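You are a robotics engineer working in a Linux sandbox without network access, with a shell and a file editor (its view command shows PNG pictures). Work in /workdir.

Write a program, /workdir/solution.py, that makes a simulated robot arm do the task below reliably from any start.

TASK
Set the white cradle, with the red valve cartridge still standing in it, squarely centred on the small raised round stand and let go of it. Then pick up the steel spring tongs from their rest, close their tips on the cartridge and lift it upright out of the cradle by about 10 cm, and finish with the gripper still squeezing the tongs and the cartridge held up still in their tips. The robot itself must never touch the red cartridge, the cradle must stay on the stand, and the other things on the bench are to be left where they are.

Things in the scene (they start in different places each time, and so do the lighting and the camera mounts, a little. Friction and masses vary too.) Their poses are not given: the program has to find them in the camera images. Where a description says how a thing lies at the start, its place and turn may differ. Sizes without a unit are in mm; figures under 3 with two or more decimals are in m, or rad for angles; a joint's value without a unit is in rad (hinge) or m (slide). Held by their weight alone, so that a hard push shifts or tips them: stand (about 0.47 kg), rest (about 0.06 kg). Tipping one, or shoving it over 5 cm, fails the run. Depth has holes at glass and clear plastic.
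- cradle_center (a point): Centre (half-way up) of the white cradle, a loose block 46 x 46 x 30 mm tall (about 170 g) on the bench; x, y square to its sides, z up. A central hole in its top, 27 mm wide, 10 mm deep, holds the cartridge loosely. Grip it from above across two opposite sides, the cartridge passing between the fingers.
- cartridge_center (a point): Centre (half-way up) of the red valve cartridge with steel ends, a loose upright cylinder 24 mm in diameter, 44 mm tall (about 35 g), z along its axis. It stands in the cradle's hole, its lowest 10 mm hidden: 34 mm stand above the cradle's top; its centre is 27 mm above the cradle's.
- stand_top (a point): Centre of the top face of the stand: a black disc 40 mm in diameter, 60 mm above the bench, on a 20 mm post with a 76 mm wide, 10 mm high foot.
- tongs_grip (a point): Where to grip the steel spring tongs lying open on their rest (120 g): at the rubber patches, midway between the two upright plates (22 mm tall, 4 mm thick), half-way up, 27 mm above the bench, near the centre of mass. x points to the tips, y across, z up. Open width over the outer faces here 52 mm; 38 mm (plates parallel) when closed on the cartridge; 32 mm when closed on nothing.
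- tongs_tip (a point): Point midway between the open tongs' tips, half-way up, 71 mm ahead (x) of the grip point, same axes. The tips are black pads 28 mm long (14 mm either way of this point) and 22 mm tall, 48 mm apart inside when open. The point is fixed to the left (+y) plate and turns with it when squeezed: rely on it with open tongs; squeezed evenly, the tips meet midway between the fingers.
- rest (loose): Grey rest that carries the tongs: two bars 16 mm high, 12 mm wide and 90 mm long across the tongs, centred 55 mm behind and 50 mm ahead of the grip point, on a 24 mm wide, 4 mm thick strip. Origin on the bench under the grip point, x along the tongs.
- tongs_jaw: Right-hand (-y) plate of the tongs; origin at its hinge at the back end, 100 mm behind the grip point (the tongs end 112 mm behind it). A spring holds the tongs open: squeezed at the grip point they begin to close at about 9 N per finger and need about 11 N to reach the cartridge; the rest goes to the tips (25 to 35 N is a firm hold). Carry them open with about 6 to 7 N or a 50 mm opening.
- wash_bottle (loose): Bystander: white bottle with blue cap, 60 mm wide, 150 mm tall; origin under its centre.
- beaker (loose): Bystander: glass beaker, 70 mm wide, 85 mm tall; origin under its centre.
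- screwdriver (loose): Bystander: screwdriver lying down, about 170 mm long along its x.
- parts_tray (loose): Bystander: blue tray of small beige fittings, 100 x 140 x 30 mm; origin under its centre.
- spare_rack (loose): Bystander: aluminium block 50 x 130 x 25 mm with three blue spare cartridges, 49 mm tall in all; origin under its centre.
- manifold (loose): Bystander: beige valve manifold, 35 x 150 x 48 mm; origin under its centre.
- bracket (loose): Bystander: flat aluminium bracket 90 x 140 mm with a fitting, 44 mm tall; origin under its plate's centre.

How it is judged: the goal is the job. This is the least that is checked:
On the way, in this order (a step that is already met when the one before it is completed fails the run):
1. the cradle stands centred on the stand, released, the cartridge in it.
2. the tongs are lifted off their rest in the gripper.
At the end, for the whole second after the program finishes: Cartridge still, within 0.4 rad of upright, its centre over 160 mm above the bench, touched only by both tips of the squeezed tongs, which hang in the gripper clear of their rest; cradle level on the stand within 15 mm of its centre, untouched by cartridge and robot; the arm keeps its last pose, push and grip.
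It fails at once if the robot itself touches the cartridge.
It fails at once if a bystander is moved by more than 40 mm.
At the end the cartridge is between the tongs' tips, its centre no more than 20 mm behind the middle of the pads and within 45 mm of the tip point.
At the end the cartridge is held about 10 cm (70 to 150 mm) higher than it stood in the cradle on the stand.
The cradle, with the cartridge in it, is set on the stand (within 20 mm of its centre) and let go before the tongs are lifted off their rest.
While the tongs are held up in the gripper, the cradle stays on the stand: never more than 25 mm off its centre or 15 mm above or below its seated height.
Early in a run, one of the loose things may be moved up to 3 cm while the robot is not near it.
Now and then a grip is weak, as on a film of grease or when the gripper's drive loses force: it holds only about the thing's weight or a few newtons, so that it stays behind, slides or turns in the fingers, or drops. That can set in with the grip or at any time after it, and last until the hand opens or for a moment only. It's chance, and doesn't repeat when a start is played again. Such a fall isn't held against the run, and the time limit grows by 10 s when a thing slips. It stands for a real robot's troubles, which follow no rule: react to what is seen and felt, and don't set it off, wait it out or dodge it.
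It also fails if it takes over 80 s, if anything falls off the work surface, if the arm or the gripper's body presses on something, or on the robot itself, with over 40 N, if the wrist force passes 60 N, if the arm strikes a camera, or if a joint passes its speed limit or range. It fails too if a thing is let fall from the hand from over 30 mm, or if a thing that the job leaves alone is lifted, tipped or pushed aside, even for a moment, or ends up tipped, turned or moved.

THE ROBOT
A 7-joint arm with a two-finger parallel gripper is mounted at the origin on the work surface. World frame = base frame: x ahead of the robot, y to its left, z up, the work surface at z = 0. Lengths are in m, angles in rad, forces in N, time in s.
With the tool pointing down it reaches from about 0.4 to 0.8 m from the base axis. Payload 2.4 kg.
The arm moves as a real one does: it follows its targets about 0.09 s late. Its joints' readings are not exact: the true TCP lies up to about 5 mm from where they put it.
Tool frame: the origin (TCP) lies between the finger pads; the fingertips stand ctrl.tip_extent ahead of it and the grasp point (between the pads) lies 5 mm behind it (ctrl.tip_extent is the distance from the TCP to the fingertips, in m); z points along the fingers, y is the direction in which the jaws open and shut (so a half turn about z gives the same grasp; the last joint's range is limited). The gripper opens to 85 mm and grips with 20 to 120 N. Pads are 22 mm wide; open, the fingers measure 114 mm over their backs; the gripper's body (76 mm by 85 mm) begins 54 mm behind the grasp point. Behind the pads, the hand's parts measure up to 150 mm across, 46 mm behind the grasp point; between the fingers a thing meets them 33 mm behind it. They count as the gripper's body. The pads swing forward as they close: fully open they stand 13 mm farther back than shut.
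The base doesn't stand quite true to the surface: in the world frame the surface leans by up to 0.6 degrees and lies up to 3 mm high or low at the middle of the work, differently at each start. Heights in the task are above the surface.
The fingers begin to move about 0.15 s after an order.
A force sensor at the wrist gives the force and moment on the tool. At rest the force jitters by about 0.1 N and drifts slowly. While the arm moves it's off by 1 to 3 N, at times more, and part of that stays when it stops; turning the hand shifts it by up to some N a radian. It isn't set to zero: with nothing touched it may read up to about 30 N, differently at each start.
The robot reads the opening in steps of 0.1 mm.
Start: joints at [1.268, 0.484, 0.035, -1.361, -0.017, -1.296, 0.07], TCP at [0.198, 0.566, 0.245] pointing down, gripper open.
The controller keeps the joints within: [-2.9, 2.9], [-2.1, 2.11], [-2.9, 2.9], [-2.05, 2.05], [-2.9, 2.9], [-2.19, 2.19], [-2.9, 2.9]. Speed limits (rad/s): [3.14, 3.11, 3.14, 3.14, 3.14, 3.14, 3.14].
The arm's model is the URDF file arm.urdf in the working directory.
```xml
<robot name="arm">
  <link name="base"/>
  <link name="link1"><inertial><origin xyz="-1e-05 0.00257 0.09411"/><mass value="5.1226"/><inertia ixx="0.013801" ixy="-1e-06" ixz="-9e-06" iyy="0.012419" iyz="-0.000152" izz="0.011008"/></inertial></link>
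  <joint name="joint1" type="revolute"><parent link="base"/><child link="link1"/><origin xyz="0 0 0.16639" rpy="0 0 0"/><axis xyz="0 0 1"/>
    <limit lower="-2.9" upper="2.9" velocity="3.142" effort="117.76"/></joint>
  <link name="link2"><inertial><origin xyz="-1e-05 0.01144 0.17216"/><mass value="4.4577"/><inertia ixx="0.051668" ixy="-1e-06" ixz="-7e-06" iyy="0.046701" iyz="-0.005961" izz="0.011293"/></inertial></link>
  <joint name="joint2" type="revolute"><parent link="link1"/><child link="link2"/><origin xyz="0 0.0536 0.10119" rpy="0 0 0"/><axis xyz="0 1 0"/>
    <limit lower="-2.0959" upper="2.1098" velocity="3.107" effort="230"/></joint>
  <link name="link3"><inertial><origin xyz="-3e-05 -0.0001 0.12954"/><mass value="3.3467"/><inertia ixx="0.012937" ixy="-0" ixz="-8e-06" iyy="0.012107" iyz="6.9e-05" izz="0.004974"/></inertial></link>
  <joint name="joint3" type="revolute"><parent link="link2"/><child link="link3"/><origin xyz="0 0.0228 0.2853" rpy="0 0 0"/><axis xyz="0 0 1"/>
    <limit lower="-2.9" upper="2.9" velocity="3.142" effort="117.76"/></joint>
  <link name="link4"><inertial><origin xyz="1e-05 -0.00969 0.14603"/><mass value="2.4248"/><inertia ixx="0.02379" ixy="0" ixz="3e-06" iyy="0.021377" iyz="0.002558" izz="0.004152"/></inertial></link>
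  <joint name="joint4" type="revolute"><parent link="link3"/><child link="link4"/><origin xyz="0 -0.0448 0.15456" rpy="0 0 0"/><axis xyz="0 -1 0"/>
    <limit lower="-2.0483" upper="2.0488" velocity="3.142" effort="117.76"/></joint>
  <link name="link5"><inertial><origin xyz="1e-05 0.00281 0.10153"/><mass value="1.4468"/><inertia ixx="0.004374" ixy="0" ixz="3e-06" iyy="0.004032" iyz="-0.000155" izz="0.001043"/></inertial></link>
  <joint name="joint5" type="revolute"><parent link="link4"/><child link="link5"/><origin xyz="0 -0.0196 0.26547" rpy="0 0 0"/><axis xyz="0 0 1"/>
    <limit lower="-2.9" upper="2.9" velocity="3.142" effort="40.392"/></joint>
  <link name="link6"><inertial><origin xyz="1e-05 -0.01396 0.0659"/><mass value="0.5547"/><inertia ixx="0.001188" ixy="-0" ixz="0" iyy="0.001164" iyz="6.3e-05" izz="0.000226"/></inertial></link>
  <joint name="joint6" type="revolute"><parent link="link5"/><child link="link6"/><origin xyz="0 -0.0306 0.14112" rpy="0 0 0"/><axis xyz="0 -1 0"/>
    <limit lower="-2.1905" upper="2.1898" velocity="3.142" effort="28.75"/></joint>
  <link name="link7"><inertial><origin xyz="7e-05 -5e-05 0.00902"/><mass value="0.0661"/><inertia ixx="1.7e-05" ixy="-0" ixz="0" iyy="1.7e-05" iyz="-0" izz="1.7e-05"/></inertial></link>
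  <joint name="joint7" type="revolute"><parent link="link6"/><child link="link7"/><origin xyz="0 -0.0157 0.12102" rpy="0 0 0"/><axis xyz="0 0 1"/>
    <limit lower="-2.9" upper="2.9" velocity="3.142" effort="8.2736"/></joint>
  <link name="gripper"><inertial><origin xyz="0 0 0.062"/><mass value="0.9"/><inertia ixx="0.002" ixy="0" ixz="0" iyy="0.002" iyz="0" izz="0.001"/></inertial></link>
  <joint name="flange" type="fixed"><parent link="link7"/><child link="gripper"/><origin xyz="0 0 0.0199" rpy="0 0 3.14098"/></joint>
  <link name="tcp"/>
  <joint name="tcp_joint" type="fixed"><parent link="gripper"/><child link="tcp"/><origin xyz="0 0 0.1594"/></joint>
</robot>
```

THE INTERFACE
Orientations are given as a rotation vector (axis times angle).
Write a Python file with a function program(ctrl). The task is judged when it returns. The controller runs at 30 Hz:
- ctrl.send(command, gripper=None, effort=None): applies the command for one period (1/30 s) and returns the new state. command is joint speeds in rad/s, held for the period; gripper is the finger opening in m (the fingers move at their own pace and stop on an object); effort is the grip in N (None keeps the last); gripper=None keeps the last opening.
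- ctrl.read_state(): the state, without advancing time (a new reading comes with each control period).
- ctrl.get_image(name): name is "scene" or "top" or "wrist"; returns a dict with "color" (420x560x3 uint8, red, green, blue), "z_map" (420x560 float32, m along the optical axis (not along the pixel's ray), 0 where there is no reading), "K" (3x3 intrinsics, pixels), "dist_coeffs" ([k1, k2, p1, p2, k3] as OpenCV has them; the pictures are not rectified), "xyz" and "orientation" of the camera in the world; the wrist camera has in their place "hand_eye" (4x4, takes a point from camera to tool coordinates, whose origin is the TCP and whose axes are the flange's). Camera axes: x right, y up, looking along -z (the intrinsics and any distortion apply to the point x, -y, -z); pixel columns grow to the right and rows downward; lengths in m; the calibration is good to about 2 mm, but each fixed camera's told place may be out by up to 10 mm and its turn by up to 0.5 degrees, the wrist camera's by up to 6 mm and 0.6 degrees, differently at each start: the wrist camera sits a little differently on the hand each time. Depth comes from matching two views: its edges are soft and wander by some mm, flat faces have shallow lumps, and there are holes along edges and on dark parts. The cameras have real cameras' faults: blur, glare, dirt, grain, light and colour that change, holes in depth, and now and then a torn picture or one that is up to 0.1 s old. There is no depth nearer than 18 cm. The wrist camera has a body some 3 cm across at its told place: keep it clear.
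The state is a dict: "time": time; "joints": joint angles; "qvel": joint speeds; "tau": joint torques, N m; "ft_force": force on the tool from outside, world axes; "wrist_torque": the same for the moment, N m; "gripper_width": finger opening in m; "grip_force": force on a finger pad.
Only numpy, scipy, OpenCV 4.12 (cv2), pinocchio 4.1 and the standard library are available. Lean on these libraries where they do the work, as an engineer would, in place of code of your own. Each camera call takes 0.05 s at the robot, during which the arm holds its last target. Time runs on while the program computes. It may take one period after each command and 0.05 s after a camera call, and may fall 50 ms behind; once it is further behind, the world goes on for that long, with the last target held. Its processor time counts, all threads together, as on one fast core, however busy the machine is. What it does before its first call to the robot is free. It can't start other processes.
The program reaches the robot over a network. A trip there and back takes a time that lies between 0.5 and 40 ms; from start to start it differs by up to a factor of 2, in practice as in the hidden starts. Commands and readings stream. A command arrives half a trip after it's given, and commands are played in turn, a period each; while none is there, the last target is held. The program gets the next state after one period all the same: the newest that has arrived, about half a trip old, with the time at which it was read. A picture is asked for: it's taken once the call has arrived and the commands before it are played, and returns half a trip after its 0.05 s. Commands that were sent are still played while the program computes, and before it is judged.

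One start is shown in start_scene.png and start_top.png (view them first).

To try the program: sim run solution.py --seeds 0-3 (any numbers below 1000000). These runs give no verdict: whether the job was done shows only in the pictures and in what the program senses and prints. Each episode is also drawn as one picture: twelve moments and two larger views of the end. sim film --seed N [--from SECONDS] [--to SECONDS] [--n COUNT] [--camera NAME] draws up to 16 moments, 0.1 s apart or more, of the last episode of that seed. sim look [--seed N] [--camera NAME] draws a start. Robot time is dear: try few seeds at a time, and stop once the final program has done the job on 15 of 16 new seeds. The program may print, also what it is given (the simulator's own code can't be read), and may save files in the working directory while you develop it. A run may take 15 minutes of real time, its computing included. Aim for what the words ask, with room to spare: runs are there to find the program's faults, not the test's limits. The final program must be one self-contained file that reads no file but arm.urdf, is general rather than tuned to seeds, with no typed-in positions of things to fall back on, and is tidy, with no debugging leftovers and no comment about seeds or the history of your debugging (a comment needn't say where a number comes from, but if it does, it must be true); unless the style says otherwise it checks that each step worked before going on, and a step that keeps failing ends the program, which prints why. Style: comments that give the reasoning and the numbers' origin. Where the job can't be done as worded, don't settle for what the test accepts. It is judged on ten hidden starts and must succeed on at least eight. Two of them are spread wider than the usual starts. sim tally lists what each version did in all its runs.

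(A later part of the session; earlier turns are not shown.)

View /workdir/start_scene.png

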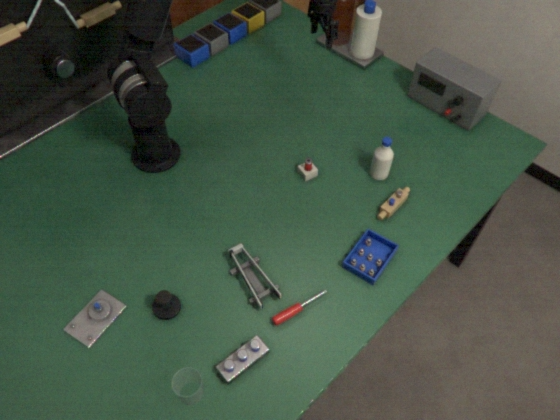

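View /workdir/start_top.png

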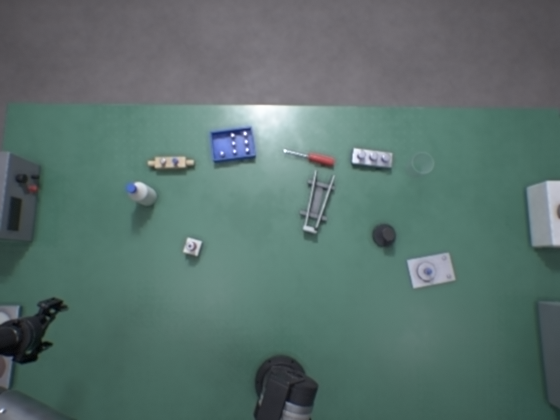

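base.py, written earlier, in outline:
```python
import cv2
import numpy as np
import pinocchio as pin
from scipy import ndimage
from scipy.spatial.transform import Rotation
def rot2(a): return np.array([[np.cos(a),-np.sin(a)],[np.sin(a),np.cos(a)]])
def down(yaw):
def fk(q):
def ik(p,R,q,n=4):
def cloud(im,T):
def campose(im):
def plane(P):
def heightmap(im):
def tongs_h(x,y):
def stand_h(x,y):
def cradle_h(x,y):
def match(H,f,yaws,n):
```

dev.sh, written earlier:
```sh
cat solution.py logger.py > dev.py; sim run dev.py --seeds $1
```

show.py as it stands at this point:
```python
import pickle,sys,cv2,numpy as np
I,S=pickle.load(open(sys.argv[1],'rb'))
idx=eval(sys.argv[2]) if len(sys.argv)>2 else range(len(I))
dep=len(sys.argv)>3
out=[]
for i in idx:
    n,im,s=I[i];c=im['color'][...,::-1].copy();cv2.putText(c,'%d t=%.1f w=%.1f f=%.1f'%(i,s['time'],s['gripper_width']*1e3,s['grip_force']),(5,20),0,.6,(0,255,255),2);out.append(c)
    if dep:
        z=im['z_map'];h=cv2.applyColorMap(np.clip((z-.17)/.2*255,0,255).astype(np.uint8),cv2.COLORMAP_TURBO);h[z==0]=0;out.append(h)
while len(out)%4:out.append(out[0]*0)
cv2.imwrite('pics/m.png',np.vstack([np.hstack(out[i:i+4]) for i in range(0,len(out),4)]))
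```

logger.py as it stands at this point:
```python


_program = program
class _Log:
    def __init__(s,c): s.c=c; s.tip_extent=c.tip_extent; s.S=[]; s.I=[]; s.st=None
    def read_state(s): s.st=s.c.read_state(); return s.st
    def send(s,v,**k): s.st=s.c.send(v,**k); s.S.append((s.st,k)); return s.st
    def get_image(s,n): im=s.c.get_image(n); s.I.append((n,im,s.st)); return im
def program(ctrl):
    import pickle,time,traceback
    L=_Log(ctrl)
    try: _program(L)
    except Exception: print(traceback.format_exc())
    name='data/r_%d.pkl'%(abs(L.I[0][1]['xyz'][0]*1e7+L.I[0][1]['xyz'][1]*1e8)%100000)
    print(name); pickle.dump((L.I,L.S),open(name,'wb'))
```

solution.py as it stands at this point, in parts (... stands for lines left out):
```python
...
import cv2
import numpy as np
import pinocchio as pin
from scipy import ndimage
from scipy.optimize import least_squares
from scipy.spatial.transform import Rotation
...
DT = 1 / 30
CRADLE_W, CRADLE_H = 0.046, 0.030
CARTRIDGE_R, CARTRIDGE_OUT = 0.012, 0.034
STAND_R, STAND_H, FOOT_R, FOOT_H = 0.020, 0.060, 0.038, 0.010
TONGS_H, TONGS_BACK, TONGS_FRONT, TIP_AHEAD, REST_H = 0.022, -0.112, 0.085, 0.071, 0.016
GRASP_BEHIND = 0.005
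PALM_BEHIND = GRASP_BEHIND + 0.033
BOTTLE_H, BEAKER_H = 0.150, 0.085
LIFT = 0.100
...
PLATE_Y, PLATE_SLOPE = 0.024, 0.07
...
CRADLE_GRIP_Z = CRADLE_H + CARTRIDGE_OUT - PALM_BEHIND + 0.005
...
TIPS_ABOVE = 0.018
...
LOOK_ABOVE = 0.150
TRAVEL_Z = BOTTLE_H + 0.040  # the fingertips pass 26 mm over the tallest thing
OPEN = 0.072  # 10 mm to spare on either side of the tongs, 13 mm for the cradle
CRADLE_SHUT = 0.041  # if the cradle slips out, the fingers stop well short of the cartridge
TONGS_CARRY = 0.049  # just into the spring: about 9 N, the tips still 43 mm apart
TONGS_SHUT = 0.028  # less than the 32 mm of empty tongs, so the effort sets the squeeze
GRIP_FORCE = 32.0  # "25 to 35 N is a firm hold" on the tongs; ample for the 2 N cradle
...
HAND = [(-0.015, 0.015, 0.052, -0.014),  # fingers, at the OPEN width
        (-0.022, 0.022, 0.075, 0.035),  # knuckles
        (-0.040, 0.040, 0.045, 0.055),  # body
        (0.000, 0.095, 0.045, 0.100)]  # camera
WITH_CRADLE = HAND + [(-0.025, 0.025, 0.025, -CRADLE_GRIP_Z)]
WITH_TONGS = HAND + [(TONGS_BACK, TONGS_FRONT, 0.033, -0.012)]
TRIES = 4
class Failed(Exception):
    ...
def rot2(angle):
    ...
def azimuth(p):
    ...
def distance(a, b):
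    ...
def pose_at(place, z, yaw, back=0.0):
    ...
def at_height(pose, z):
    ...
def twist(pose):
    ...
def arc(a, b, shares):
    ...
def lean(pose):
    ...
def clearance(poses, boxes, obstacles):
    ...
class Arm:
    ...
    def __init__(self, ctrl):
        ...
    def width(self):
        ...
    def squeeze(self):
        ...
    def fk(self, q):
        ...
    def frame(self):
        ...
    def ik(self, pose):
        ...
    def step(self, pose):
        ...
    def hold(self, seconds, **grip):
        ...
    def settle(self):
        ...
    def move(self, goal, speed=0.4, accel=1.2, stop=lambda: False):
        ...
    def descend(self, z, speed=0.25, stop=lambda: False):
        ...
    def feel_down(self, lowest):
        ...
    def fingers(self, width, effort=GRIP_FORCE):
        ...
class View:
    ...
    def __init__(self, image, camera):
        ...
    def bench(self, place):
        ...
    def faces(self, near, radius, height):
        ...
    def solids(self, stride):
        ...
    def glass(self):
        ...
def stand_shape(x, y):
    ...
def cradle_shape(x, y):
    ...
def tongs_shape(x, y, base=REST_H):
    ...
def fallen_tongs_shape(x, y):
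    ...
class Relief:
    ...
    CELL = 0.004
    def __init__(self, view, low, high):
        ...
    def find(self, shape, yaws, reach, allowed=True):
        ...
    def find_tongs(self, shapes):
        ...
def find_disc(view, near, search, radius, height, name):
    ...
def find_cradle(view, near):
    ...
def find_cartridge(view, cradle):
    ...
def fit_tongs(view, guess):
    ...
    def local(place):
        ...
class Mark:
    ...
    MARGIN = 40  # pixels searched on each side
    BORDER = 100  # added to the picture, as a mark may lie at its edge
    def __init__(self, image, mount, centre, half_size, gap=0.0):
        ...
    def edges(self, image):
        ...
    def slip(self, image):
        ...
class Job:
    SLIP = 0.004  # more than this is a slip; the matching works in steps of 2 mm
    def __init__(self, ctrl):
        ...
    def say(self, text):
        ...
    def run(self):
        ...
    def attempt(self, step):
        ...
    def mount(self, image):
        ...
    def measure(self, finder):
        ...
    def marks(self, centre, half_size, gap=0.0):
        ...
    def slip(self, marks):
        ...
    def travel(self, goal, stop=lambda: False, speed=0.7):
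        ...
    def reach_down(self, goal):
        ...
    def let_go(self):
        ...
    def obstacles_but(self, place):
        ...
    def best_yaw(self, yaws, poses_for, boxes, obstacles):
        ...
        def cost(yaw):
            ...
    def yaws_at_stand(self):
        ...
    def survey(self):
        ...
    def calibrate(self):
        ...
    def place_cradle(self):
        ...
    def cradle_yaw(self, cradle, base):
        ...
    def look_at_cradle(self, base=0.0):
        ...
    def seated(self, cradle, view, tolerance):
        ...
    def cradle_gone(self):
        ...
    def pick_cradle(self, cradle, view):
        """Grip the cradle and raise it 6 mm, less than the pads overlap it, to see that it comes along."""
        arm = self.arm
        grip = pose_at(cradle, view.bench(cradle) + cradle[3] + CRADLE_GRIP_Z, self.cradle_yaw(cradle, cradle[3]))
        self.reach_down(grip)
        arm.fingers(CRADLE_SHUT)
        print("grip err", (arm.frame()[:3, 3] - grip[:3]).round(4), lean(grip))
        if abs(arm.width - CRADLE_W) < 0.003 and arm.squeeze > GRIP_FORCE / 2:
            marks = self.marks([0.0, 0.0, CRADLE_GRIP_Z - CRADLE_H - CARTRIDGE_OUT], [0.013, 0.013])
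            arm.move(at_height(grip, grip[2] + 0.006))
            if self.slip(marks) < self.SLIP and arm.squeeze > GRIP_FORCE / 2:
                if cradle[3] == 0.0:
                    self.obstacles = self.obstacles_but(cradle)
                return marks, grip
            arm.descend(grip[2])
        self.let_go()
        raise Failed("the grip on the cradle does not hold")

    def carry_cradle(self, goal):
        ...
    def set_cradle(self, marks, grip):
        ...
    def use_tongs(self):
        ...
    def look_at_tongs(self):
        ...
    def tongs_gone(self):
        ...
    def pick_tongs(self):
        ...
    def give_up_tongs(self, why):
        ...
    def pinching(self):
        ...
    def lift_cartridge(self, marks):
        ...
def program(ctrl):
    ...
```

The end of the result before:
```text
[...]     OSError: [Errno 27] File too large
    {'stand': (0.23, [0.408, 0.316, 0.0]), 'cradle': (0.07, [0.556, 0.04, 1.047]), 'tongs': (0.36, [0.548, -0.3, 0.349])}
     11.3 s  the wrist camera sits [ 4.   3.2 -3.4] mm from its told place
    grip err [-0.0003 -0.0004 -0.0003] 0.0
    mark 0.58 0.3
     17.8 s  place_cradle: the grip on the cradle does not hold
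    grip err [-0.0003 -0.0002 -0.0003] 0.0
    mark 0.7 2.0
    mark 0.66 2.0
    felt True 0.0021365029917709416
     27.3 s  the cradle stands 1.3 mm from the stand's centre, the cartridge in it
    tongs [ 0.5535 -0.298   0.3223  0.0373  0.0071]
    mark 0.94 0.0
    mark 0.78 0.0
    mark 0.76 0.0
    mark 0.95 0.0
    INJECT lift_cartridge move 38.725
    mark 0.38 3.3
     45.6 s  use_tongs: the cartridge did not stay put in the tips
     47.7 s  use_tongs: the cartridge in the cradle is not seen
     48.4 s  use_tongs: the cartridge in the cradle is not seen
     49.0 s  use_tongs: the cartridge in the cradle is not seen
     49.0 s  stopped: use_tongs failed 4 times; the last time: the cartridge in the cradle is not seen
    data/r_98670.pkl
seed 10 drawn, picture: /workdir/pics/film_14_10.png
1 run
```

```bash
cd /workdir; ls -la data; sim film --seed 9 --from 27.4 --to 29.0 --n 12 --camera wrist; sim film --seed 10 --from 38.5 --to 40.1 --n 12 --camera wrist;  sim film --seed 10 --from 15.6 --to 17.2 --n 12 --camera wrist; ls pics | grep part
```

```text
total 521568
drwxr-xr-x 2 agent agent     4096 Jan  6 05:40 .
drwxr-xr-x 4 agent agent     4096 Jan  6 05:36 ..
-rw-r--r-- 1 agent agent  4941176 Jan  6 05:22 g0.pkl
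-rw-r--r-- 1 agent agent 33294666 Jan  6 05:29 r_14399.pkl
-rw-r--r-- 1 agent agent 46476071 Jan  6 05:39 r_17450.pkl
-rw-r--r-- 1 agent agent 49798411 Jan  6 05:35 r_32278.pkl
-rw-r--r-- 1 agent agent 61542880 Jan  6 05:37 r_35278.pkl
-rw-r--r-- 1 agent agent 33197646 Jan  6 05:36 r_5397.pkl
-rw-r--r-- 1 agent agent 46480940 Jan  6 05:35 r_64069.pkl
-rw-r--r-- 1 agent agent 49820938 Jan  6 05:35 r_73292.pkl
-rw-r--r-- 1 agent agent 46498037 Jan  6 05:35 r_81138.pkl
-rw-r--r-- 1 agent agent 34971958 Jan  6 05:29 r_94815.pkl
-rw-r--r-- 1 agent agent 67108864 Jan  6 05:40 r_98670.pkl
-rw-r--r-- 1 agent agent 29959338 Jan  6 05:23 s_219.pkl
-rw-r--r-- 1 agent agent 29959338 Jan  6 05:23 s_8.pkl
picture: /workdir/pics/part_1_9.png
picture: /workdir/pics/part_2_10.png
picture: /workdir/pics/part_3_10.png
part_0_7.png
part_1_9.png
part_2_10.png
part_3_10.png
```

View /workdir/pics/part_1_9.png

View /workdir/pics/part_2_10.png

View /workdir/pics/part_3_10.png

View /workdir/pics/film_14_10.png

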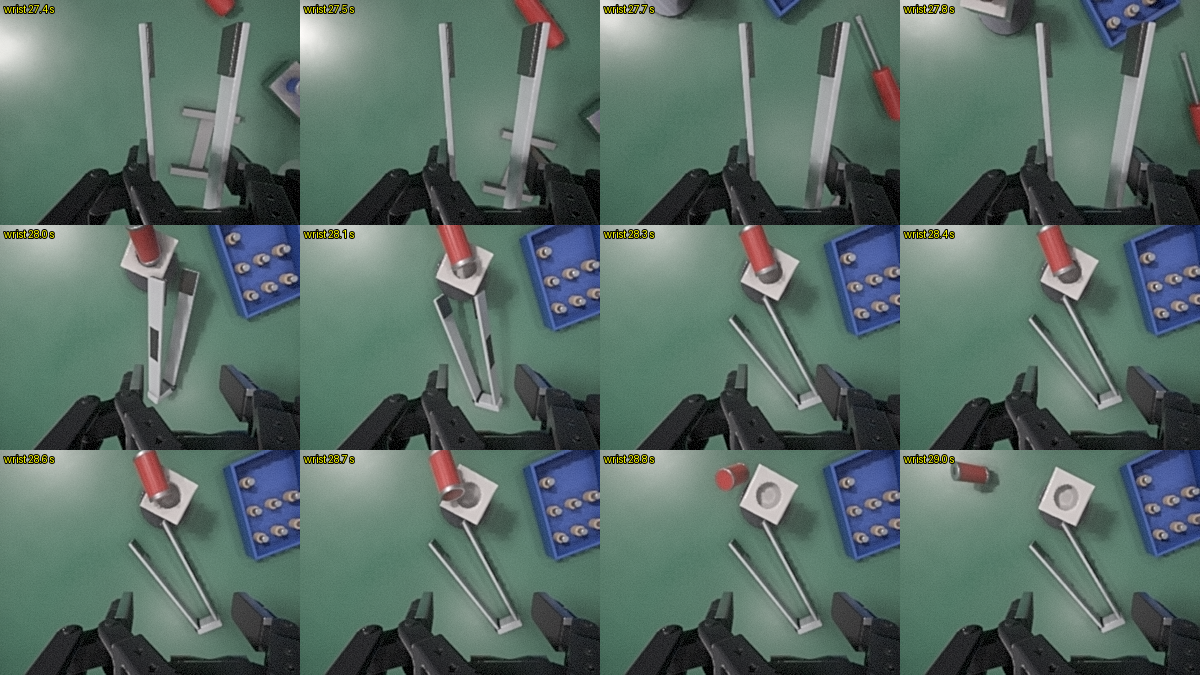

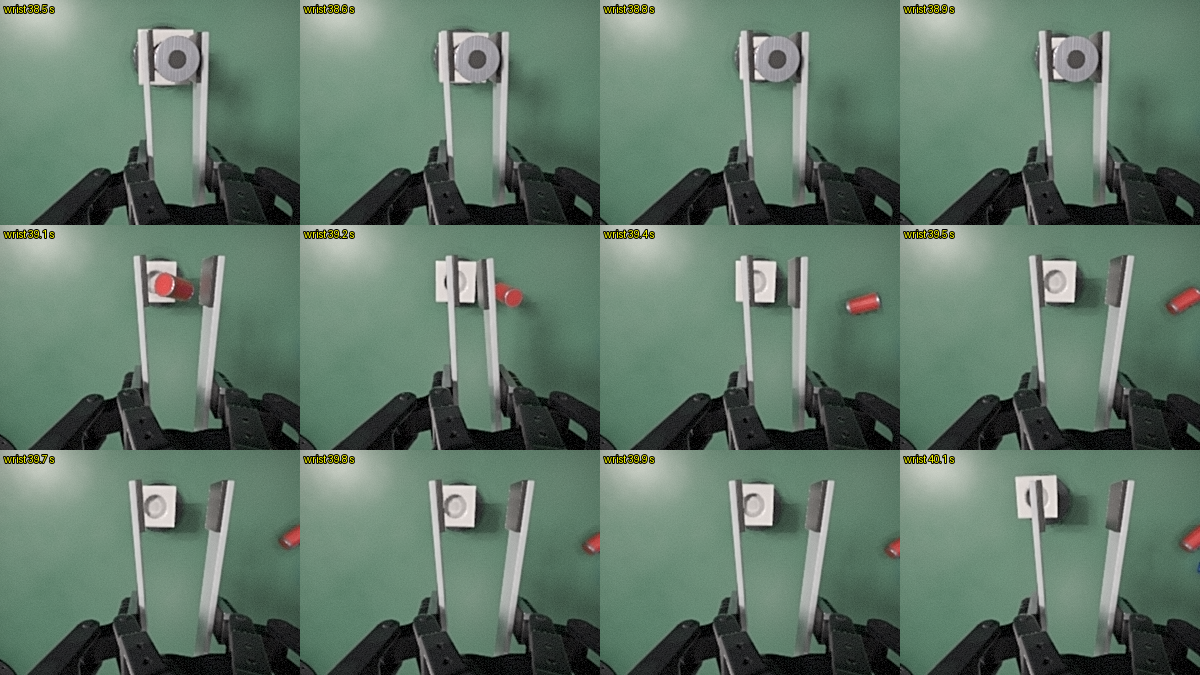

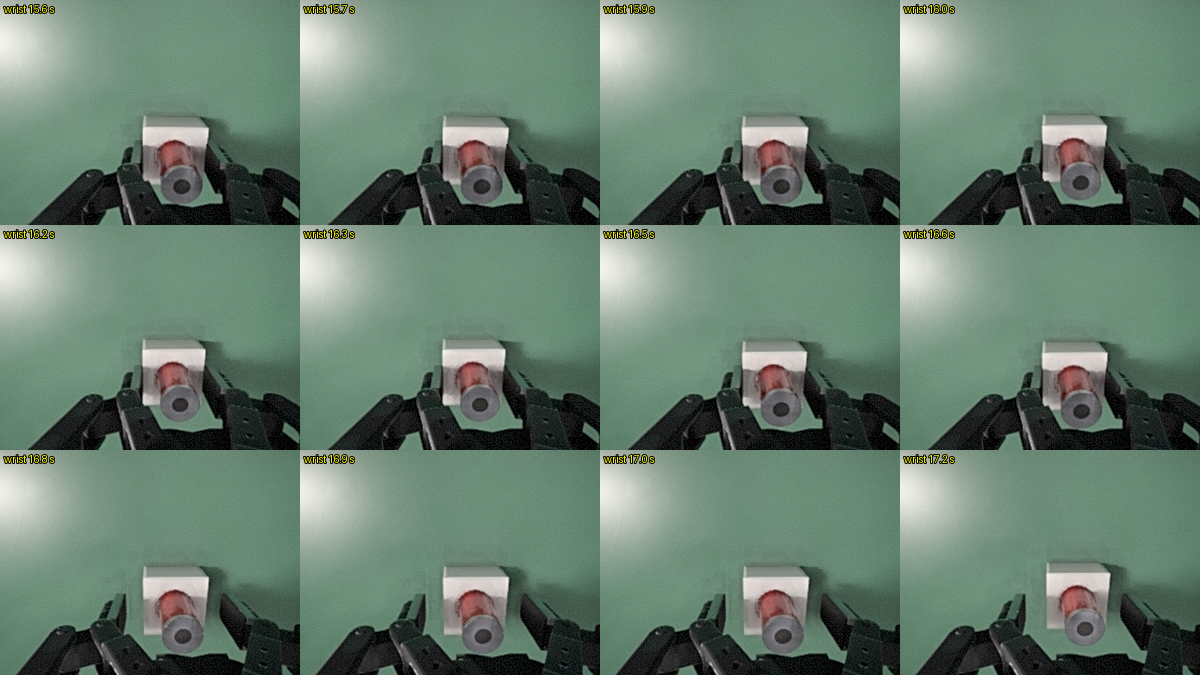

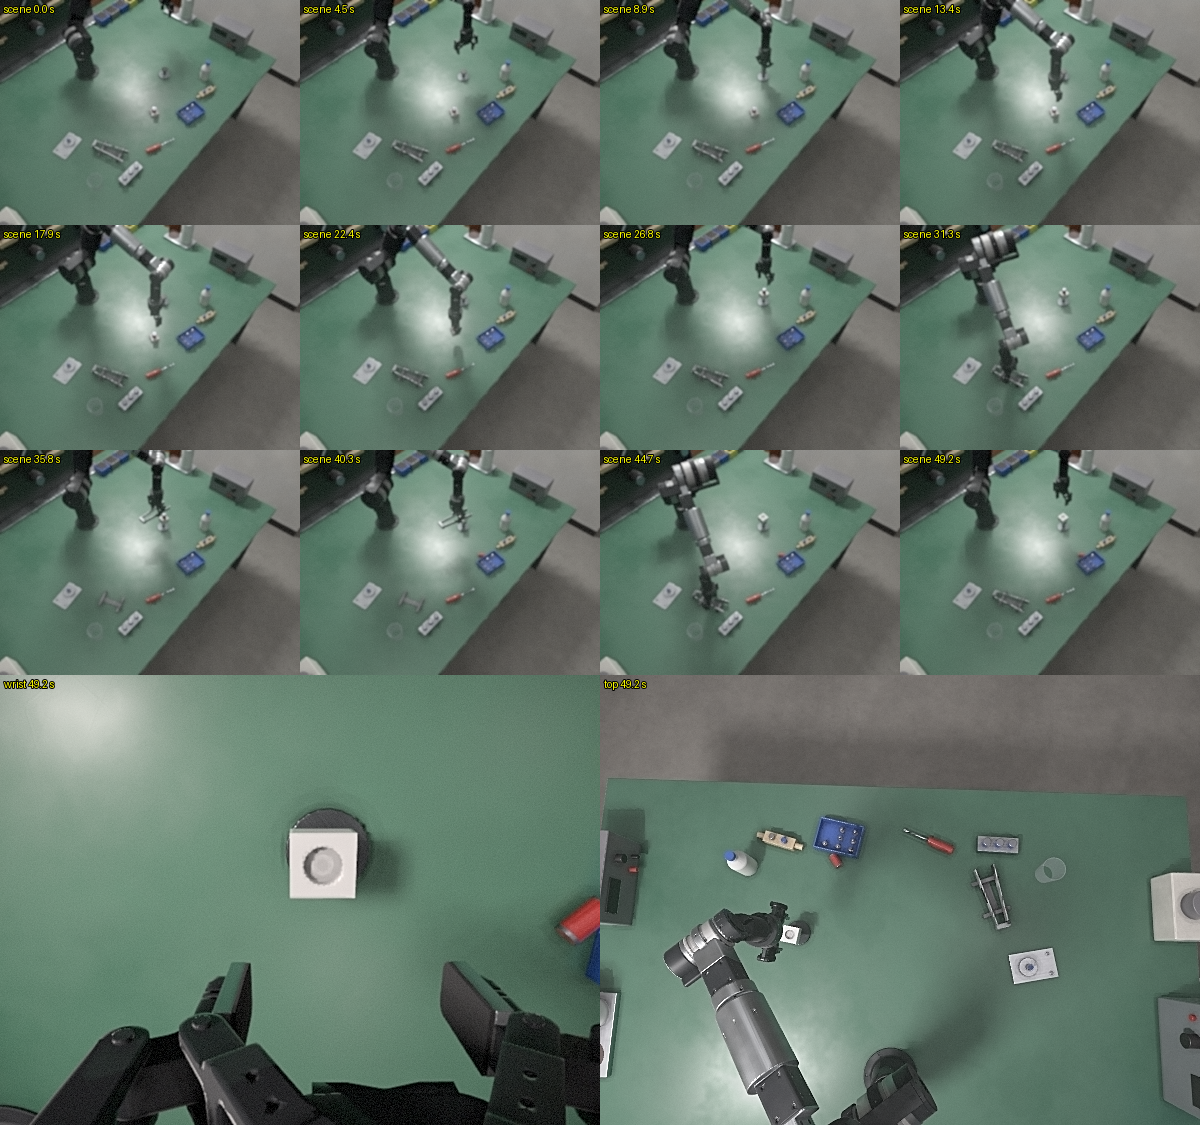

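```bash
cd /workdir; cat > t5.py <<'E'
from solution import *
import pickle,glob,io,contextlib
from base import fk
sh={'81138':[.3,-1.2,2.3],'64069':[0,-1.2,-5],'73292':[-3.4,-2.5,-3.1],'32278':[1.5,-2.8,4.1],'35278':[2.2,-.5,1.7],'17450':[-.4,-4.2,1.2],'14399':[5.2,-3.1,-2.1],'94815':[3,2.4,.7]}
out=[]
for k,v in sh.items():
    I,S=pickle.load(open(f'data/r_{k}.pkl','rb'));J=[im for n,im,s in I if .043<s['gripper_width']<.046]
    m=J[0]['hand_eye'].copy();m[:3,3]+=np.array(v)/1e3;row=[]
    for c,h in(([0,0,-.033],[.013,.013]),([.005,0,-.033],[.011,.012]),([.009,0,-.028],[.012,.016])):
        M=Mark(J[0],m,np.array(c),h);b=io.StringIO()
        with contextlib.redirect_stdout(b):[M.slip(j) for j in(J[2],J[-1])]
        print(k,b.getvalue().replace('\n',' '),end=' | ');row.append(cv2.resize(np.clip(M.patch*100,0,255).astype(np.uint8),(150,150)))
    print();out.append(np.vstack(row))
cv2.imwrite('pics/m.png',np.hstack(out))
E
python t5.py
```

View /workdir/pics/m.png

```text
81138 mark 0.99 0.0 mark 0.76 2.0  | 81138 mark 0.98 0.0 mark 0.73 0.0  | 81138 mark 0.99 0.0 mark 0.68 0.0  | 
64069 mark 0.98 0.0 mark 0.8 2.0  | 64069 mark 0.99 0.0 mark 0.77 0.0  | 64069 mark 0.99 0.0 mark 0.68 0.0  | 
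73292 mark 0.98 0.0 mark 0.65 0.0  | 73292 mark 0.99 0.0 mark 0.63 2.0  | 73292 mark 0.99 0.0 mark 0.64 2.0  | 
32278 mark 0.96 0.0 mark 0.46 3.2  | 32278 mark 0.97 0.0 mark 0.54 2.7  | 32278 mark 0.96 0.0 mark 0.48 3.2  | 
35278 mark 0.99 0.0 mark 0.87 0.0  | 35278 mark 0.99 0.0 mark 0.82 0.0  | 35278 mark 0.99 0.0 mark 0.73 0.0  | 
17450 mark 1.0 0.0 mark 0.7 0.0  | 17450 mark 1.0 0.0 mark 0.64 2.0  | 17450 mark 1.0 0.0 mark 0.61 2.0  | 
14399 mark 0.6 0.0 mark 0.62 0.0  | 14399 mark 0.56 0.0 mark 0.54 0.0  | 14399 mark 0.55 0.0 mark 0.54 0.0  | 
94815 mark 0.93 0.0 mark 0.93 0.0  | 94815 mark 0.82 0.0 mark 0.83 0.0  | 94815 mark 0.85 0.0 mark 0.85 0.0  |
```

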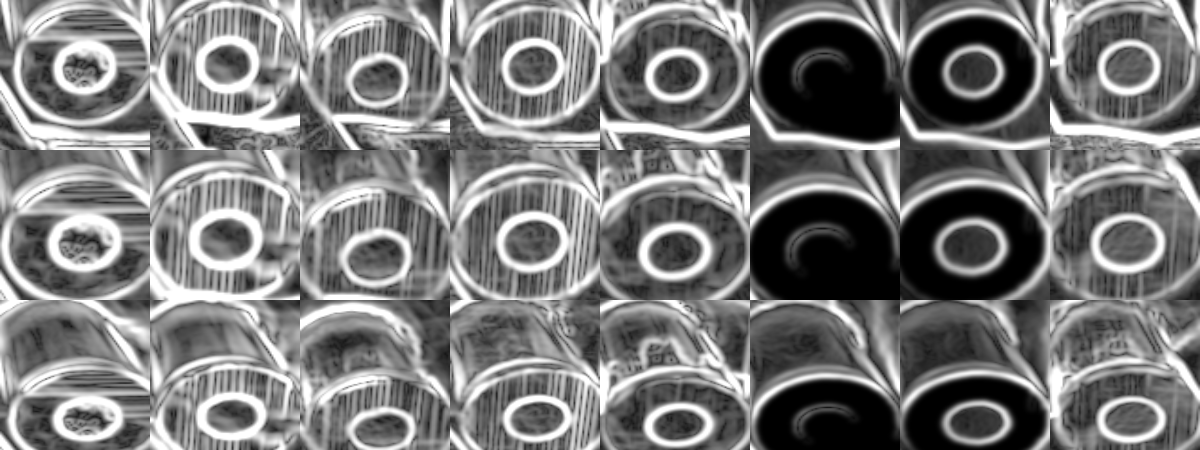

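```bash
cd /workdir; rm data/r_98670.pkl data/s_*; python - <<'E'
s=open('solution.py').read()
s=s.replace("self.marks([0.0, 0.0, CRADLE_GRIP_Z - CRADLE_H - CARTRIDGE_OUT], [0.013, 0.013])","self.marks([0.006, 0.0, CRADLE_GRIP_Z - CRADLE_H - CARTRIDGE_OUT], [0.011, 0.011])")
s=s.replace("if self.slip(marks) < self.SLIP and arm.squeeze > GRIP_FORCE / 2:","if self.slip(marks) < 0.0015 and arm.squeeze > GRIP_FORCE / 2:")
open('solution.py','w').write(s)
s=open('logger.py').read()
s=s.replace("print(name); pickle.dump((L.I,L.S),open(name,'wb'))","""print(name); pickle.dump(([(n,dict(im,z_map=im['z_map'].astype('float16')),st) for n,im,st in (L.I if len(L.I)<53 else L.I[:1]+L.I[-51:])],L.S),open(name,'wb'))
    f=[(round(s['time'],2),round(s['gripper_width']*1e3,1),round(s['grip_force'],1)) for s,k in L.S]
    print('grip changes',' '.join('%s:%s/%s'%b for a,b in zip(f,f[1:]) if abs(a[2]-b[2])>2))""")
open('logger.py','w').write(s)
E
sh dev.sh 11-18 | grep -v "resid\|drawn"
```

```text
seed 11: ran (34.32 s, 0.35 s of it while the program computed)
  peaks (forces smoothed over 0.04 s; joint_speed as a share of its limit): {'wrist_N': 12.67, 'joint_speed': 0.66}
  printed:
    {'stand': (0.09, [0.556, -0.004, 0.0]), 'cradle': (0.07, [0.448, 0.12, 0.785]), 'tongs': (0.48, [0.4, -0.336, -0.698])}
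     11.8 s  the wrist camera sits [ 5.1 -4.2 -2.1] mm from its told place
    grip err [-0.0004 -0.     -0.0005] 0.0
    mark 0.99 0.0
    mark 0.83 0.0
    felt True -0.0005417976506044281
     21.6 s  the cradle stands 1.0 mm from the stand's centre, the cartridge in it
    tongs [ 0.4127 -0.3334 -0.7875  0.0373  0.0126]
    mark 0.93 0.0
    mark 0.7 0.0
    mark 0.77 0.0
    mark 0.93 0.0
    mark 0.84 0.0
     32.9 s  done: the cartridge is held up, the tongs squeezed with 35 N
    data/r_96639.pkl
    grip changes 10.8:0.0/5.3 11.17:0.0/1.0 15.78:45.2/31.8 19.82:48.7/0.0 26.38:50.0/11.0 31.04:40.9/13.5 31.07:37.8/35.2
seed 12: ran (33.22 s, 0.42 s of it while the program computed)
  peaks (forces smoothed over 0.04 s; joint_speed as a share of its limit): {'wrist_N': 11.77, 'joint_speed': 0.64}
  printed:
    {'stand': (0.15, [0.612, 0.24, 0.0]), 'cradle': (0.14, [0.568, -0.1, 0.262]), 'tongs': (0.4, [0.564, 0.06, 0.175])}
     10.9 s  the wrist camera sits [-1.5 -0.9  2.5] mm from its told place
    grip err [-0.0003 -0.0001 -0.0003] 0.0
    mark 0.98 0.0
    mark 0.82 0.0
    felt True -0.00026644453103048804
     21.6 s  the cradle stands 1.3 mm from the stand's centre, the cartridge in it
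    tongs [0.5622 0.0571 0.1038 0.0374 0.0095]
    mark 0.9 0.3
    mark 0.73 0.0
    mark 0.76 0.0
    mark 0.95 0.0
    mark 0.89 0.0
     31.9 s  done: the cartridge is held up, the tongs squeezed with 36 N
    data/r_2006.pkl
    grip changes 9.93:0.0/3.0 10.29:-0.0/1.5 15.23:45.1/33.2 19.82:48.6/0.0 25.8:50.0/10.9 29.93:40.9/12.7 29.97:37.8/36.9
seed 13: ran (34.1 s, 0.41 s of it while the program computed)
  peaks (forces smoothed over 0.04 s; joint_speed as a share of its limit): {'wrist_N': 12.89, 'joint_speed': 0.66}
  printed:
    {'stand': (0.17, [0.672, 0.128, 0.0]), 'cradle': (0.1, [0.512, 0.104, 0.785]), 'tongs': (0.2, [0.496, -0.264, -0.349])}
     10.3 s  the wrist camera sits [ 0.3 -5.6  1.1] mm from its told place
    grip err [-0.0003 -0.     -0.0004] 0.0
    mark 1.0 0.0
    mark 0.98 0.0
    felt True -0.00022757630201124257
     21.7 s  the cradle stands 1.0 mm from the stand's centre, the cartridge in it
    tongs [ 0.4914 -0.267  -0.3341  0.0374  0.0086]
    mark 0.93 0.3
    mark 0.64 0.0
    mark 0.74 0.0
    mark 0.96 0.0
    mark 0.84 0.0
     32.7 s  done: the cartridge is held up, the tongs squeezed with 35 N
    data/r_52869.pkl
    grip changes 9.29:0.0/2.8 9.66:0.0/1.5 14.98:45.2/31.7 19.07:48.6/0.0 26.27:50.0/11.4 30.83:40.9/12.5 30.87:37.8/35.2
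seed 14: ran (31.72 s, 0.46 s of it while the program computed)
  peaks (forces smoothed over 0.04 s; joint_speed as a share of its limit): {'wrist_N': 13.29, 'joint_speed': 0.64}
  printed:
    {'stand': (0.11, [0.516, -0.008, 0.0]), 'cradle': (0.2, [0.628, 0.192, 1.309]), 'tongs': (0.29, [0.536, -0.216, 0.175])}
      9.6 s  the wrist camera sits [ 2.8 -2.3  0.1] mm from its told place
    grip err [-0.0004  0.     -0.0005] 0.0
    mark 0.98 0.0
    mark 0.77 0.0
    felt True -0.0006638017753533149
     19.9 s  the cradle stands 1.2 mm from the stand's centre, the cartridge in it
    tongs [ 0.5384 -0.2224  0.1768  0.0374  0.0091]
    mark 0.88 0.3
    mark 0.72 0.0
    mark 0.74 0.0
    mark 0.92 0.0
    mark 0.82 0.0
     30.3 s  done: the cartridge is held up, the tongs squeezed with 35 N
    data/r_30373.pkl
    grip changes 8.57:0.0/5.2 8.94:0.0/1.1 13.68:45.1/33.6 18.09:48.6/0.0 24.17:50.0/11.1 28.36:40.9/13.0 28.39:37.8/36.2
seed 15: ran (35.58 s, 0.39 s of it while the program computed)
  peaks (forces smoothed over 0.04 s; joint_speed as a share of its limit): {'wrist_N': 14.26, 'joint_speed': 0.66}
  printed:
    {'stand': (0.08, [0.48, -0.036, 0.0]), 'cradle': (0.17, [0.58, 0.372, 0.262]), 'tongs': (0.35, [0.452, -0.268, -0.0])}
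     11.3 s  the wrist camera sits [0.4 4.5 3.3] mm from its told place
    grip err [-0.0002 -0.     -0.0003] 0.0
    mark 1.0 0.0
     18.6 s  the stand's foot is not seen; going by where the stand was touched
    mark 0.82 0.0
    felt True -0.0008652148371426777
     22.6 s  the cradle stands 1.3 mm from the stand's centre, the cartridge in it
    tongs [ 0.4549 -0.2694 -0.0676  0.0371  0.008 ]
    mark 0.91 0.3
    mark 0.68 0.0
    mark 0.63 0.0
    mark 0.94 0.0
    mark 0.84 0.0
     34.2 s  done: the cartridge is held up, the tongs squeezed with 35 N
    data/r_5399.pkl
    grip changes 10.28:0.0/4.2 10.32:0.0/7.5 10.65:0.0/0.4 15.95:45.1/33.4 20.77:48.6/0.0 27.92:50.0/11.6 32.28:40.9/14.5 32.32:37.8/35.7
seed 16: ran (36.18 s, 0.38 s of it while the program computed)
  peaks (forces smoothed over 0.04 s; joint_speed as a share of its limit): {'wrist_N': 12.3, 'joint_speed': 0.66}
  printed:
    {'stand': (0.14, [0.62, -0.312, 0.0]), 'cradle': (0.13, [0.476, 0.284, 0.785]), 'tongs': (0.2, [0.56, -0.008, 0.524])}
     10.8 s  the wrist camera sits [ 4.  -1.2  3.3] mm from its told place
    grip err [-0.0004  0.0001 -0.0003] 0.0
    mark 0.97 0.0
    mark 0.75 2.0
    felt True -0.00036736982030814713
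     23.3 s  the cradle stands 1.2 mm from the stand's centre, the cartridge in it
    tongs [0.5707 0.0038 0.5057 0.0373 0.0061]
    mark 0.92 0.0
    mark 0.68 0.0
    mark 0.73 0.0
    mark 0.88 0.0
    mark 0.83 0.0
     34.8 s  done: the cartridge is held up, the tongs squeezed with 35 N
    data/r_42563.pkl
    grip changes 9.88:0.0/3.2 10.28:0.0/0.0 15.67:45.4/20.0 15.7:45.1/34.2 21.45:47.6/0.0 28.32:50.6/11.5 32.86:42.1/12.7 32.89:37.8/36.9
seed 17: ran (33.8 s, 0.41 s of it while the program computed)
  peaks (forces smoothed over 0.04 s; joint_speed as a share of its limit): {'wrist_N': 13.62, 'joint_speed': 0.64}
  printed:
    {'stand': (0.12, [0.492, -0.132, 0.0]), 'cradle': (0.08, [0.4, 0.168, 0.262]), 'tongs': (0.3, [0.464, -0.292, -0.349])}
     11.6 s  the wrist camera sits [-3.1 -1.3  3.2] mm from its told place
    grip err [ 0.0003  0.0004 -0.0001] 0.014317648440976457
    mark 0.99 0.0
    mark 0.79 0.0
    felt True 5.9729631083096923e-05
     22.2 s  the cradle stands 1.9 mm from the stand's centre, the cartridge in it
    tongs [ 0.4762 -0.2991 -0.3181  0.0371  0.0109]
    mark 0.94 0.0
    mark 0.69 0.0
    mark 0.83 0.0
    mark 0.93 0.0
    mark 0.86 0.0
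     32.4 s  done: the cartridge is held up, the tongs squeezed with 35 N
    data/r_28684.pkl
    grip changes 10.57:0.0/4.9 10.93:0.0/1.0 15.93:45.2/31.8 20.36:48.6/0.0 26.35:50.0/11.0 30.53:40.9/12.7 30.57:37.9/35.5
seed 18: ran (32.1 s, 0.48 s of it while the program computed)
  peaks (forces smoothed over 0.04 s; joint_speed as a share of its limit): {'wrist_N': 11.37, 'joint_speed': 0.65}
  printed:
    {'stand': (0.15, [0.58, 0.024, 0.0]), 'cradle': (0.1, [0.652, -0.136, 1.309]), 'tongs': (0.45, [0.54, 0.292, -0.0])}
      9.9 s  the wrist camera sits [ 4.1 -2.9  3. ] mm from its told place
    grip err [-0.0002  0.0003 -0.0005] 0.0
    mark 1.0 0.0
    mark 0.86 0.0
    felt True -0.0008310509245164494
     20.1 s  the cradle stands 1.1 mm from the stand's centre, the cartridge in it
    tongs [0.5371 0.2896 0.0474 0.0374 0.0063]
    mark 0.9 0.3
    mark 0.67 0.0
    mark 0.73 0.0
    mark 0.96 0.0
    mark 0.85 0.0
     30.7 s  done: the cartridge is held up, the tongs squeezed with 36 N
    data/r_65522.pkl
    grip changes 8.9:0.0/5.0 9.3:0.0/0.0 13.86:45.4/20.2 13.89:45.1/35.4 18.27:47.6/0.0 24.42:50.6/10.7 28.74:42.1/11.5 28.77:37.9/37.5
8 run
```

```bash
cd /workdir; cat > t6.py <<'E'
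from solution import *
import pickle,glob
out=[]
for f in sorted(glob.glob('data/r_*')):
    I,S=pickle.load(open(f,'rb'));im=I[0][1];im['z_map']=im['z_map'].astype(np.float32)
    c=np.eye(4);c[:3,:3]=Rotation.from_rotvec(im['orientation']).as_matrix();c[:3,3]=im['xyz']
    v=View(im,c);r=Relief(v,[.22,-.6],[.85,.6]);g=np.mgrid[:r.height.shape[0],:r.height.shape[1]].transpose(1,2,0)*.004+r.corner
    print(f[7:12],end=' ')
    for sh,y,re,al in((stand_shape,[0.],.056,~r.bright),(cradle_shape,np.arange(6)*np.pi/12,.052,r.bright),(tongs_shape,np.arange(-np.pi,np.pi,np.pi/18),.132,True)):
        m,p=r.find(sh,y,re,al);m2,p2=r.find(sh,y,re,al&(distance(g,p)>.06));m3,p3=r.find(sh,y,re,distance(g,p)<.03);m4,p4=r.find(sh,y,re,distance(g,p)>.06)
        print('| %.2f (free %.2f) 2nd %.2f %s free %.2f'%(m,m3,m2,p2[:2].round(2),m4),end=' ')
    print(len(v.glass()))
E
python t6.py; python - <<'E'
import pickle
I,S=pickle.load(open('/workdir/data/r_5399.pkl','rb'));print([(i,round(s['time'],1)) for i,(n,im,s) in enumerate(I)])
E
sed -i "s/z=im\['z_map'\];/z=im['z_map'].astype('float32');/" show.py; python show.py data/r_5399.pkl "[14,15]" d
```

View /workdir/pics/m.png

```text
14399 | 0.11 (free 0.11) 2nd 0.48 [ 0.74 -0.13] free 0.13 | 0.16 (free 0.16) 2nd 0.25 [ 0.36 -0.43] free 0.25 | 0.45 (free 0.45) 2nd 0.70 [0.74 0.16] free 0.70 413
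17450 | 0.12 (free 0.12) 2nd 0.51 [ 0.77 -0.1 ] free 0.13 | 0.08 (free 0.08) 2nd 0.25 [ 0.35 -0.38] free 0.25 | 0.36 (free 0.36) 2nd 0.68 [0.79 0.18] free 0.68 401
2006. | 0.15 (free 0.15) 2nd 0.46 [ 0.72 -0.11] free 0.13 | 0.14 (free 0.14) 2nd 0.24 [ 0.42 -0.38] free 0.24 | 0.40 (free 0.40) 2nd 0.71 [0.75 0.24] free 0.71 376
28684 | 0.12 (free 0.12) 2nd 0.51 [ 0.7  -0.14] free 0.11 | 0.08 (free 0.08) 2nd 0.25 [ 0.4  -0.43] free 0.25 | 0.31 (free 0.31) 2nd 0.65 [0.79 0.2 ] free 0.65 448
30373 | 0.11 (free 0.11) 2nd 0.53 [ 0.68 -0.18] free 0.14 | 0.19 (free 0.19) 2nd 0.27 [ 0.41 -0.4 ] free 0.27 | 0.29 (free 0.29) 2nd 0.66 [0.76 0.12] free 0.66 418
32278 | 0.08 (free 0.08) 2nd 0.48 [ 0.76 -0.1 ] free 0.12 | 0.06 (free 0.06) 2nd 0.27 [ 0.38 -0.4 ] free 0.23 | 0.35 (free 0.35) 2nd 0.67 [0.71 0.14] free 0.67 410
35278 | 0.13 (free 0.13) 2nd 0.49 [ 0.72 -0.1 ] free 0.13 | 0.06 (free 0.06) 2nd 0.24 [ 0.35 -0.45] free 0.24 | 0.45 (free 0.45) 2nd 0.62 [0.7  0.13] free 0.62 379
42563 | 0.14 (free 0.14) 2nd 0.48 [ 0.72 -0.16] free 0.14 | 0.13 (free 0.13) 2nd 0.26 [ 0.38 -0.46] free 0.26 | 0.20 (free 0.20) 2nd 0.69 [0.8  0.15] free 0.69 732
52869 | 0.17 (free 0.17) 2nd 0.50 [ 0.74 -0.08] free 0.11 | 0.10 (free 0.10) 2nd 0.29 [ 0.36 -0.43] free 0.29 | 0.21 (free 0.21) 2nd 0.65 [0.79 0.14] free 0.65 492
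5397. | 0.18 (free 0.18) 2nd 0.48 [ 0.73 -0.15] free 0.12 | 0.11 (free 0.11) 2nd 0.25 [ 0.4  -0.44] free 0.25 | 0.41 (free 0.41) 2nd 0.68 [0.7  0.11] free 0.68 385
5399. | 0.08 (free 0.08) 2nd 0.51 [ 0.76 -0.11] free 0.13 | 0.17 (free 0.17) 2nd 0.26 [ 0.41 -0.46] free 0.21 | 0.36 (free 0.36) 2nd 0.66 [0.71 0.21] free 0.66 618
64069 | 0.07 (free 0.07) 2nd 0.42 [ 0.73 -0.14] free 0.12 | 0.12 (free 0.12) 2nd 0.27 [ 0.35 -0.46] free 0.25 | 0.34 (free 0.34) 2nd 0.71 [0.78 0.22] free 0.71 521
65522 | 0.15 (free 0.15) 2nd 0.52 [ 0.76 -0.12] free 0.10 | 0.10 (free 0.10) 2nd 0.29 [ 0.36 -0.45] free 0.29 | 0.45 (free 0.45) 2nd 0.67 [0.74 0.14] free 0.67 636
73292 | 0.14 (free 0.14) 2nd 0.52 [ 0.78 -0.08] free 0.12 | 0.11 (free 0.11) 2nd 0.25 [ 0.34 -0.42] free 0.25 | 0.42 (free 0.42) 2nd 0.66 [0.74 0.16] free 0.66 365
81138 | 0.11 (free 0.11) 2nd 0.45 [ 0.76 -0.16] free 0.12 | 0.09 (free 0.09) 2nd 0.25 [ 0.37 -0.43] free 0.24 | 0.30 (free 0.30) 2nd 0.67 [0.7  0.17] free 0.67 639
94815 | 0.17 (free 0.17) 2nd 0.50 [ 0.76 -0.14] free 0.12 | 0.12 (free 0.12) 2nd 0.26 [ 0.31 -0.42] free 0.26 | 0.37 (free 0.37) 2nd 0.68 [0.76 0.17] free 0.68 375
96639 | 0.09 (free 0.09) 2nd 0.42 [ 0.37 -0.52] free 0.12 | 0.07 (free 0.07) 2nd 0.27 [ 0.36 -0.52] free 0.22 | 0.48 (free 0.48) 2nd 0.70 [0.68 0.2 ] free 0.70 627
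[(0, 0.0), (1, 2.5), (2, 2.5), (3, 3.9), (4, 3.9), (5, 5.3), (6, 5.3), (7, 6.7), (8, 6.7), (9, 13.2), (10, 13.2), (11, 16.1), (12, 16.1), (13, 16.6), (14, 18.6), (15, 18.6), (16, 18.6), (17, 18.6), (18, 18.6), (19, 18.6), (20, 22.6), (21, 22.6), (22, 25.1), (23, 25.1), (24, 28.1), (25, 28.1), (26, 28.6), (27, 30.9), (28, 31.9), (29, 32.5), (30, 32.5), (31, 33.0), (32, 34.2)]
```

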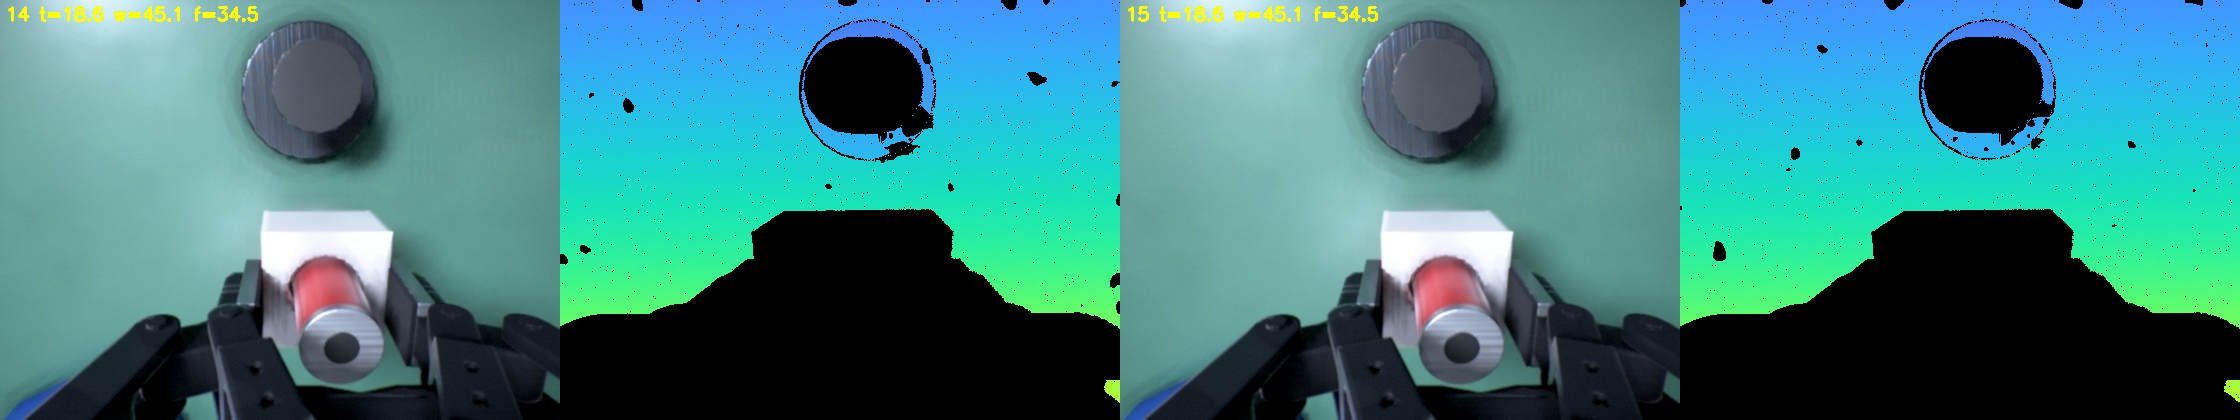

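```bash
cd /workdir; cat > t6.py <<'E'
from solution import *
import pickle,glob
for f in sorted(glob.glob('data/r_*')):
    I,S=pickle.load(open(f,'rb'));im=I[0][1];im['z_map']=im['z_map'].astype(np.float32)
    c=np.eye(4);c[:3,:3]=Rotation.from_rotvec(im['orientation']).as_matrix();c[:3,3]=im['xyz']
    v=View(im,c);r=Relief(v,[.22,-.6],[.85,.6]);g=np.mgrid[:r.height.shape[0],:r.height.shape[1]].transpose(1,2,0)*.004+r.corner
    print(f[7:12],end=' ');al=np.ones(r.height.shape,bool)
    for i in range(3):
        m,p=r.find(stand_shape,[0.],.056,al);al&=distance(g,p)>.05
        k=(distance(v.xy,p)<.03)&(v.height>.02)
        print('| %.2f %s grey %d'%(m,p[:2].round(2),np.median(v.color[k])),end=' ')
    print()
E
python t6.py
```

```text
14399 | 0.11 [0.59 0.01] grey 61 | 0.13 [ 0.58 -0.28] grey 148 | 0.33 [ 0.36 -0.43] grey 107 
17450 | 0.12 [0.6  0.22] grey 108 | 0.13 [ 0.45 -0.09] grey 244 | 0.33 [ 0.35 -0.38] grey 240 
2006. | 0.13 [ 0.57 -0.1 ] grey 198 | 0.15 [0.61 0.24] grey 85 | 0.30 [ 0.42 -0.38] grey 255 
28684 | 0.11 [0.4  0.17] grey 210 | 0.12 [ 0.49 -0.13] grey 72 | 0.33 [ 0.39 -0.43] grey 142 
30373 | 0.11 [ 0.52 -0.01] grey 106 | 0.14 [0.63 0.19] grey 181 | 0.34 [ 0.41 -0.41] grey 119 
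32278 | 0.08 [ 0.54 -0.14] grey 84 | 0.12 [0.48 0.07] grey 191 | 0.36 [ 0.38 -0.4 ] grey 153 
35278 | 0.13 [ 0.44 -0.33] grey 72 | 0.13 [0.42 0.05] grey 171 | 0.31 [ 0.35 -0.45] grey 163 
42563 | 0.14 [ 0.62 -0.31] grey 88 | 0.14 [0.48 0.28] grey 172 | 0.32 [ 0.38 -0.46] grey 255 
52869 | 0.11 [0.52 0.1 ] grey 160 | 0.17 [0.67 0.13] grey 69 | 0.36 [ 0.36 -0.43] grey 112 
5397. | 0.12 [0.43 0.3 ] grey 167 | 0.18 [ 0.54 -0.29] grey 68 | 0.32 [ 0.4  -0.44] grey 125 
5399. | 0.08 [ 0.48 -0.04] grey 85 | 0.13 [0.58 0.37] grey 153 | 0.32 [ 0.41 -0.46] grey 187 
64069 | 0.07 [ 0.48 -0.13] grey 86 | 0.12 [0.45 0.22] grey 165 | 0.34 [ 0.34 -0.46] grey 121 
65522 | 0.10 [ 0.65 -0.13] grey 251 | 0.15 [0.58 0.02] grey 123 | 0.35 [ 0.36 -0.45] grey 174 
73292 | 0.12 [0.46 0.27] grey 210 | 0.14 [ 0.54 -0.28] grey 77 | 0.33 [ 0.34 -0.42] grey 173 
81138 | 0.11 [ 0.57 -0.22] grey 62 | 0.12 [0.47 0.13] grey 174 | 0.32 [ 0.37 -0.43] grey 114 
94815 | 0.12 [0.62 0.14] grey 176 | 0.17 [0.62 0.32] grey 75 | 0.33 [ 0.31 -0.43] grey 145 
96639 | 0.09 [ 0.56 -0.  ] grey 160 | 0.12 [0.45 0.12] grey 243 | 0.34 [ 0.36 -0.53] grey 224
```

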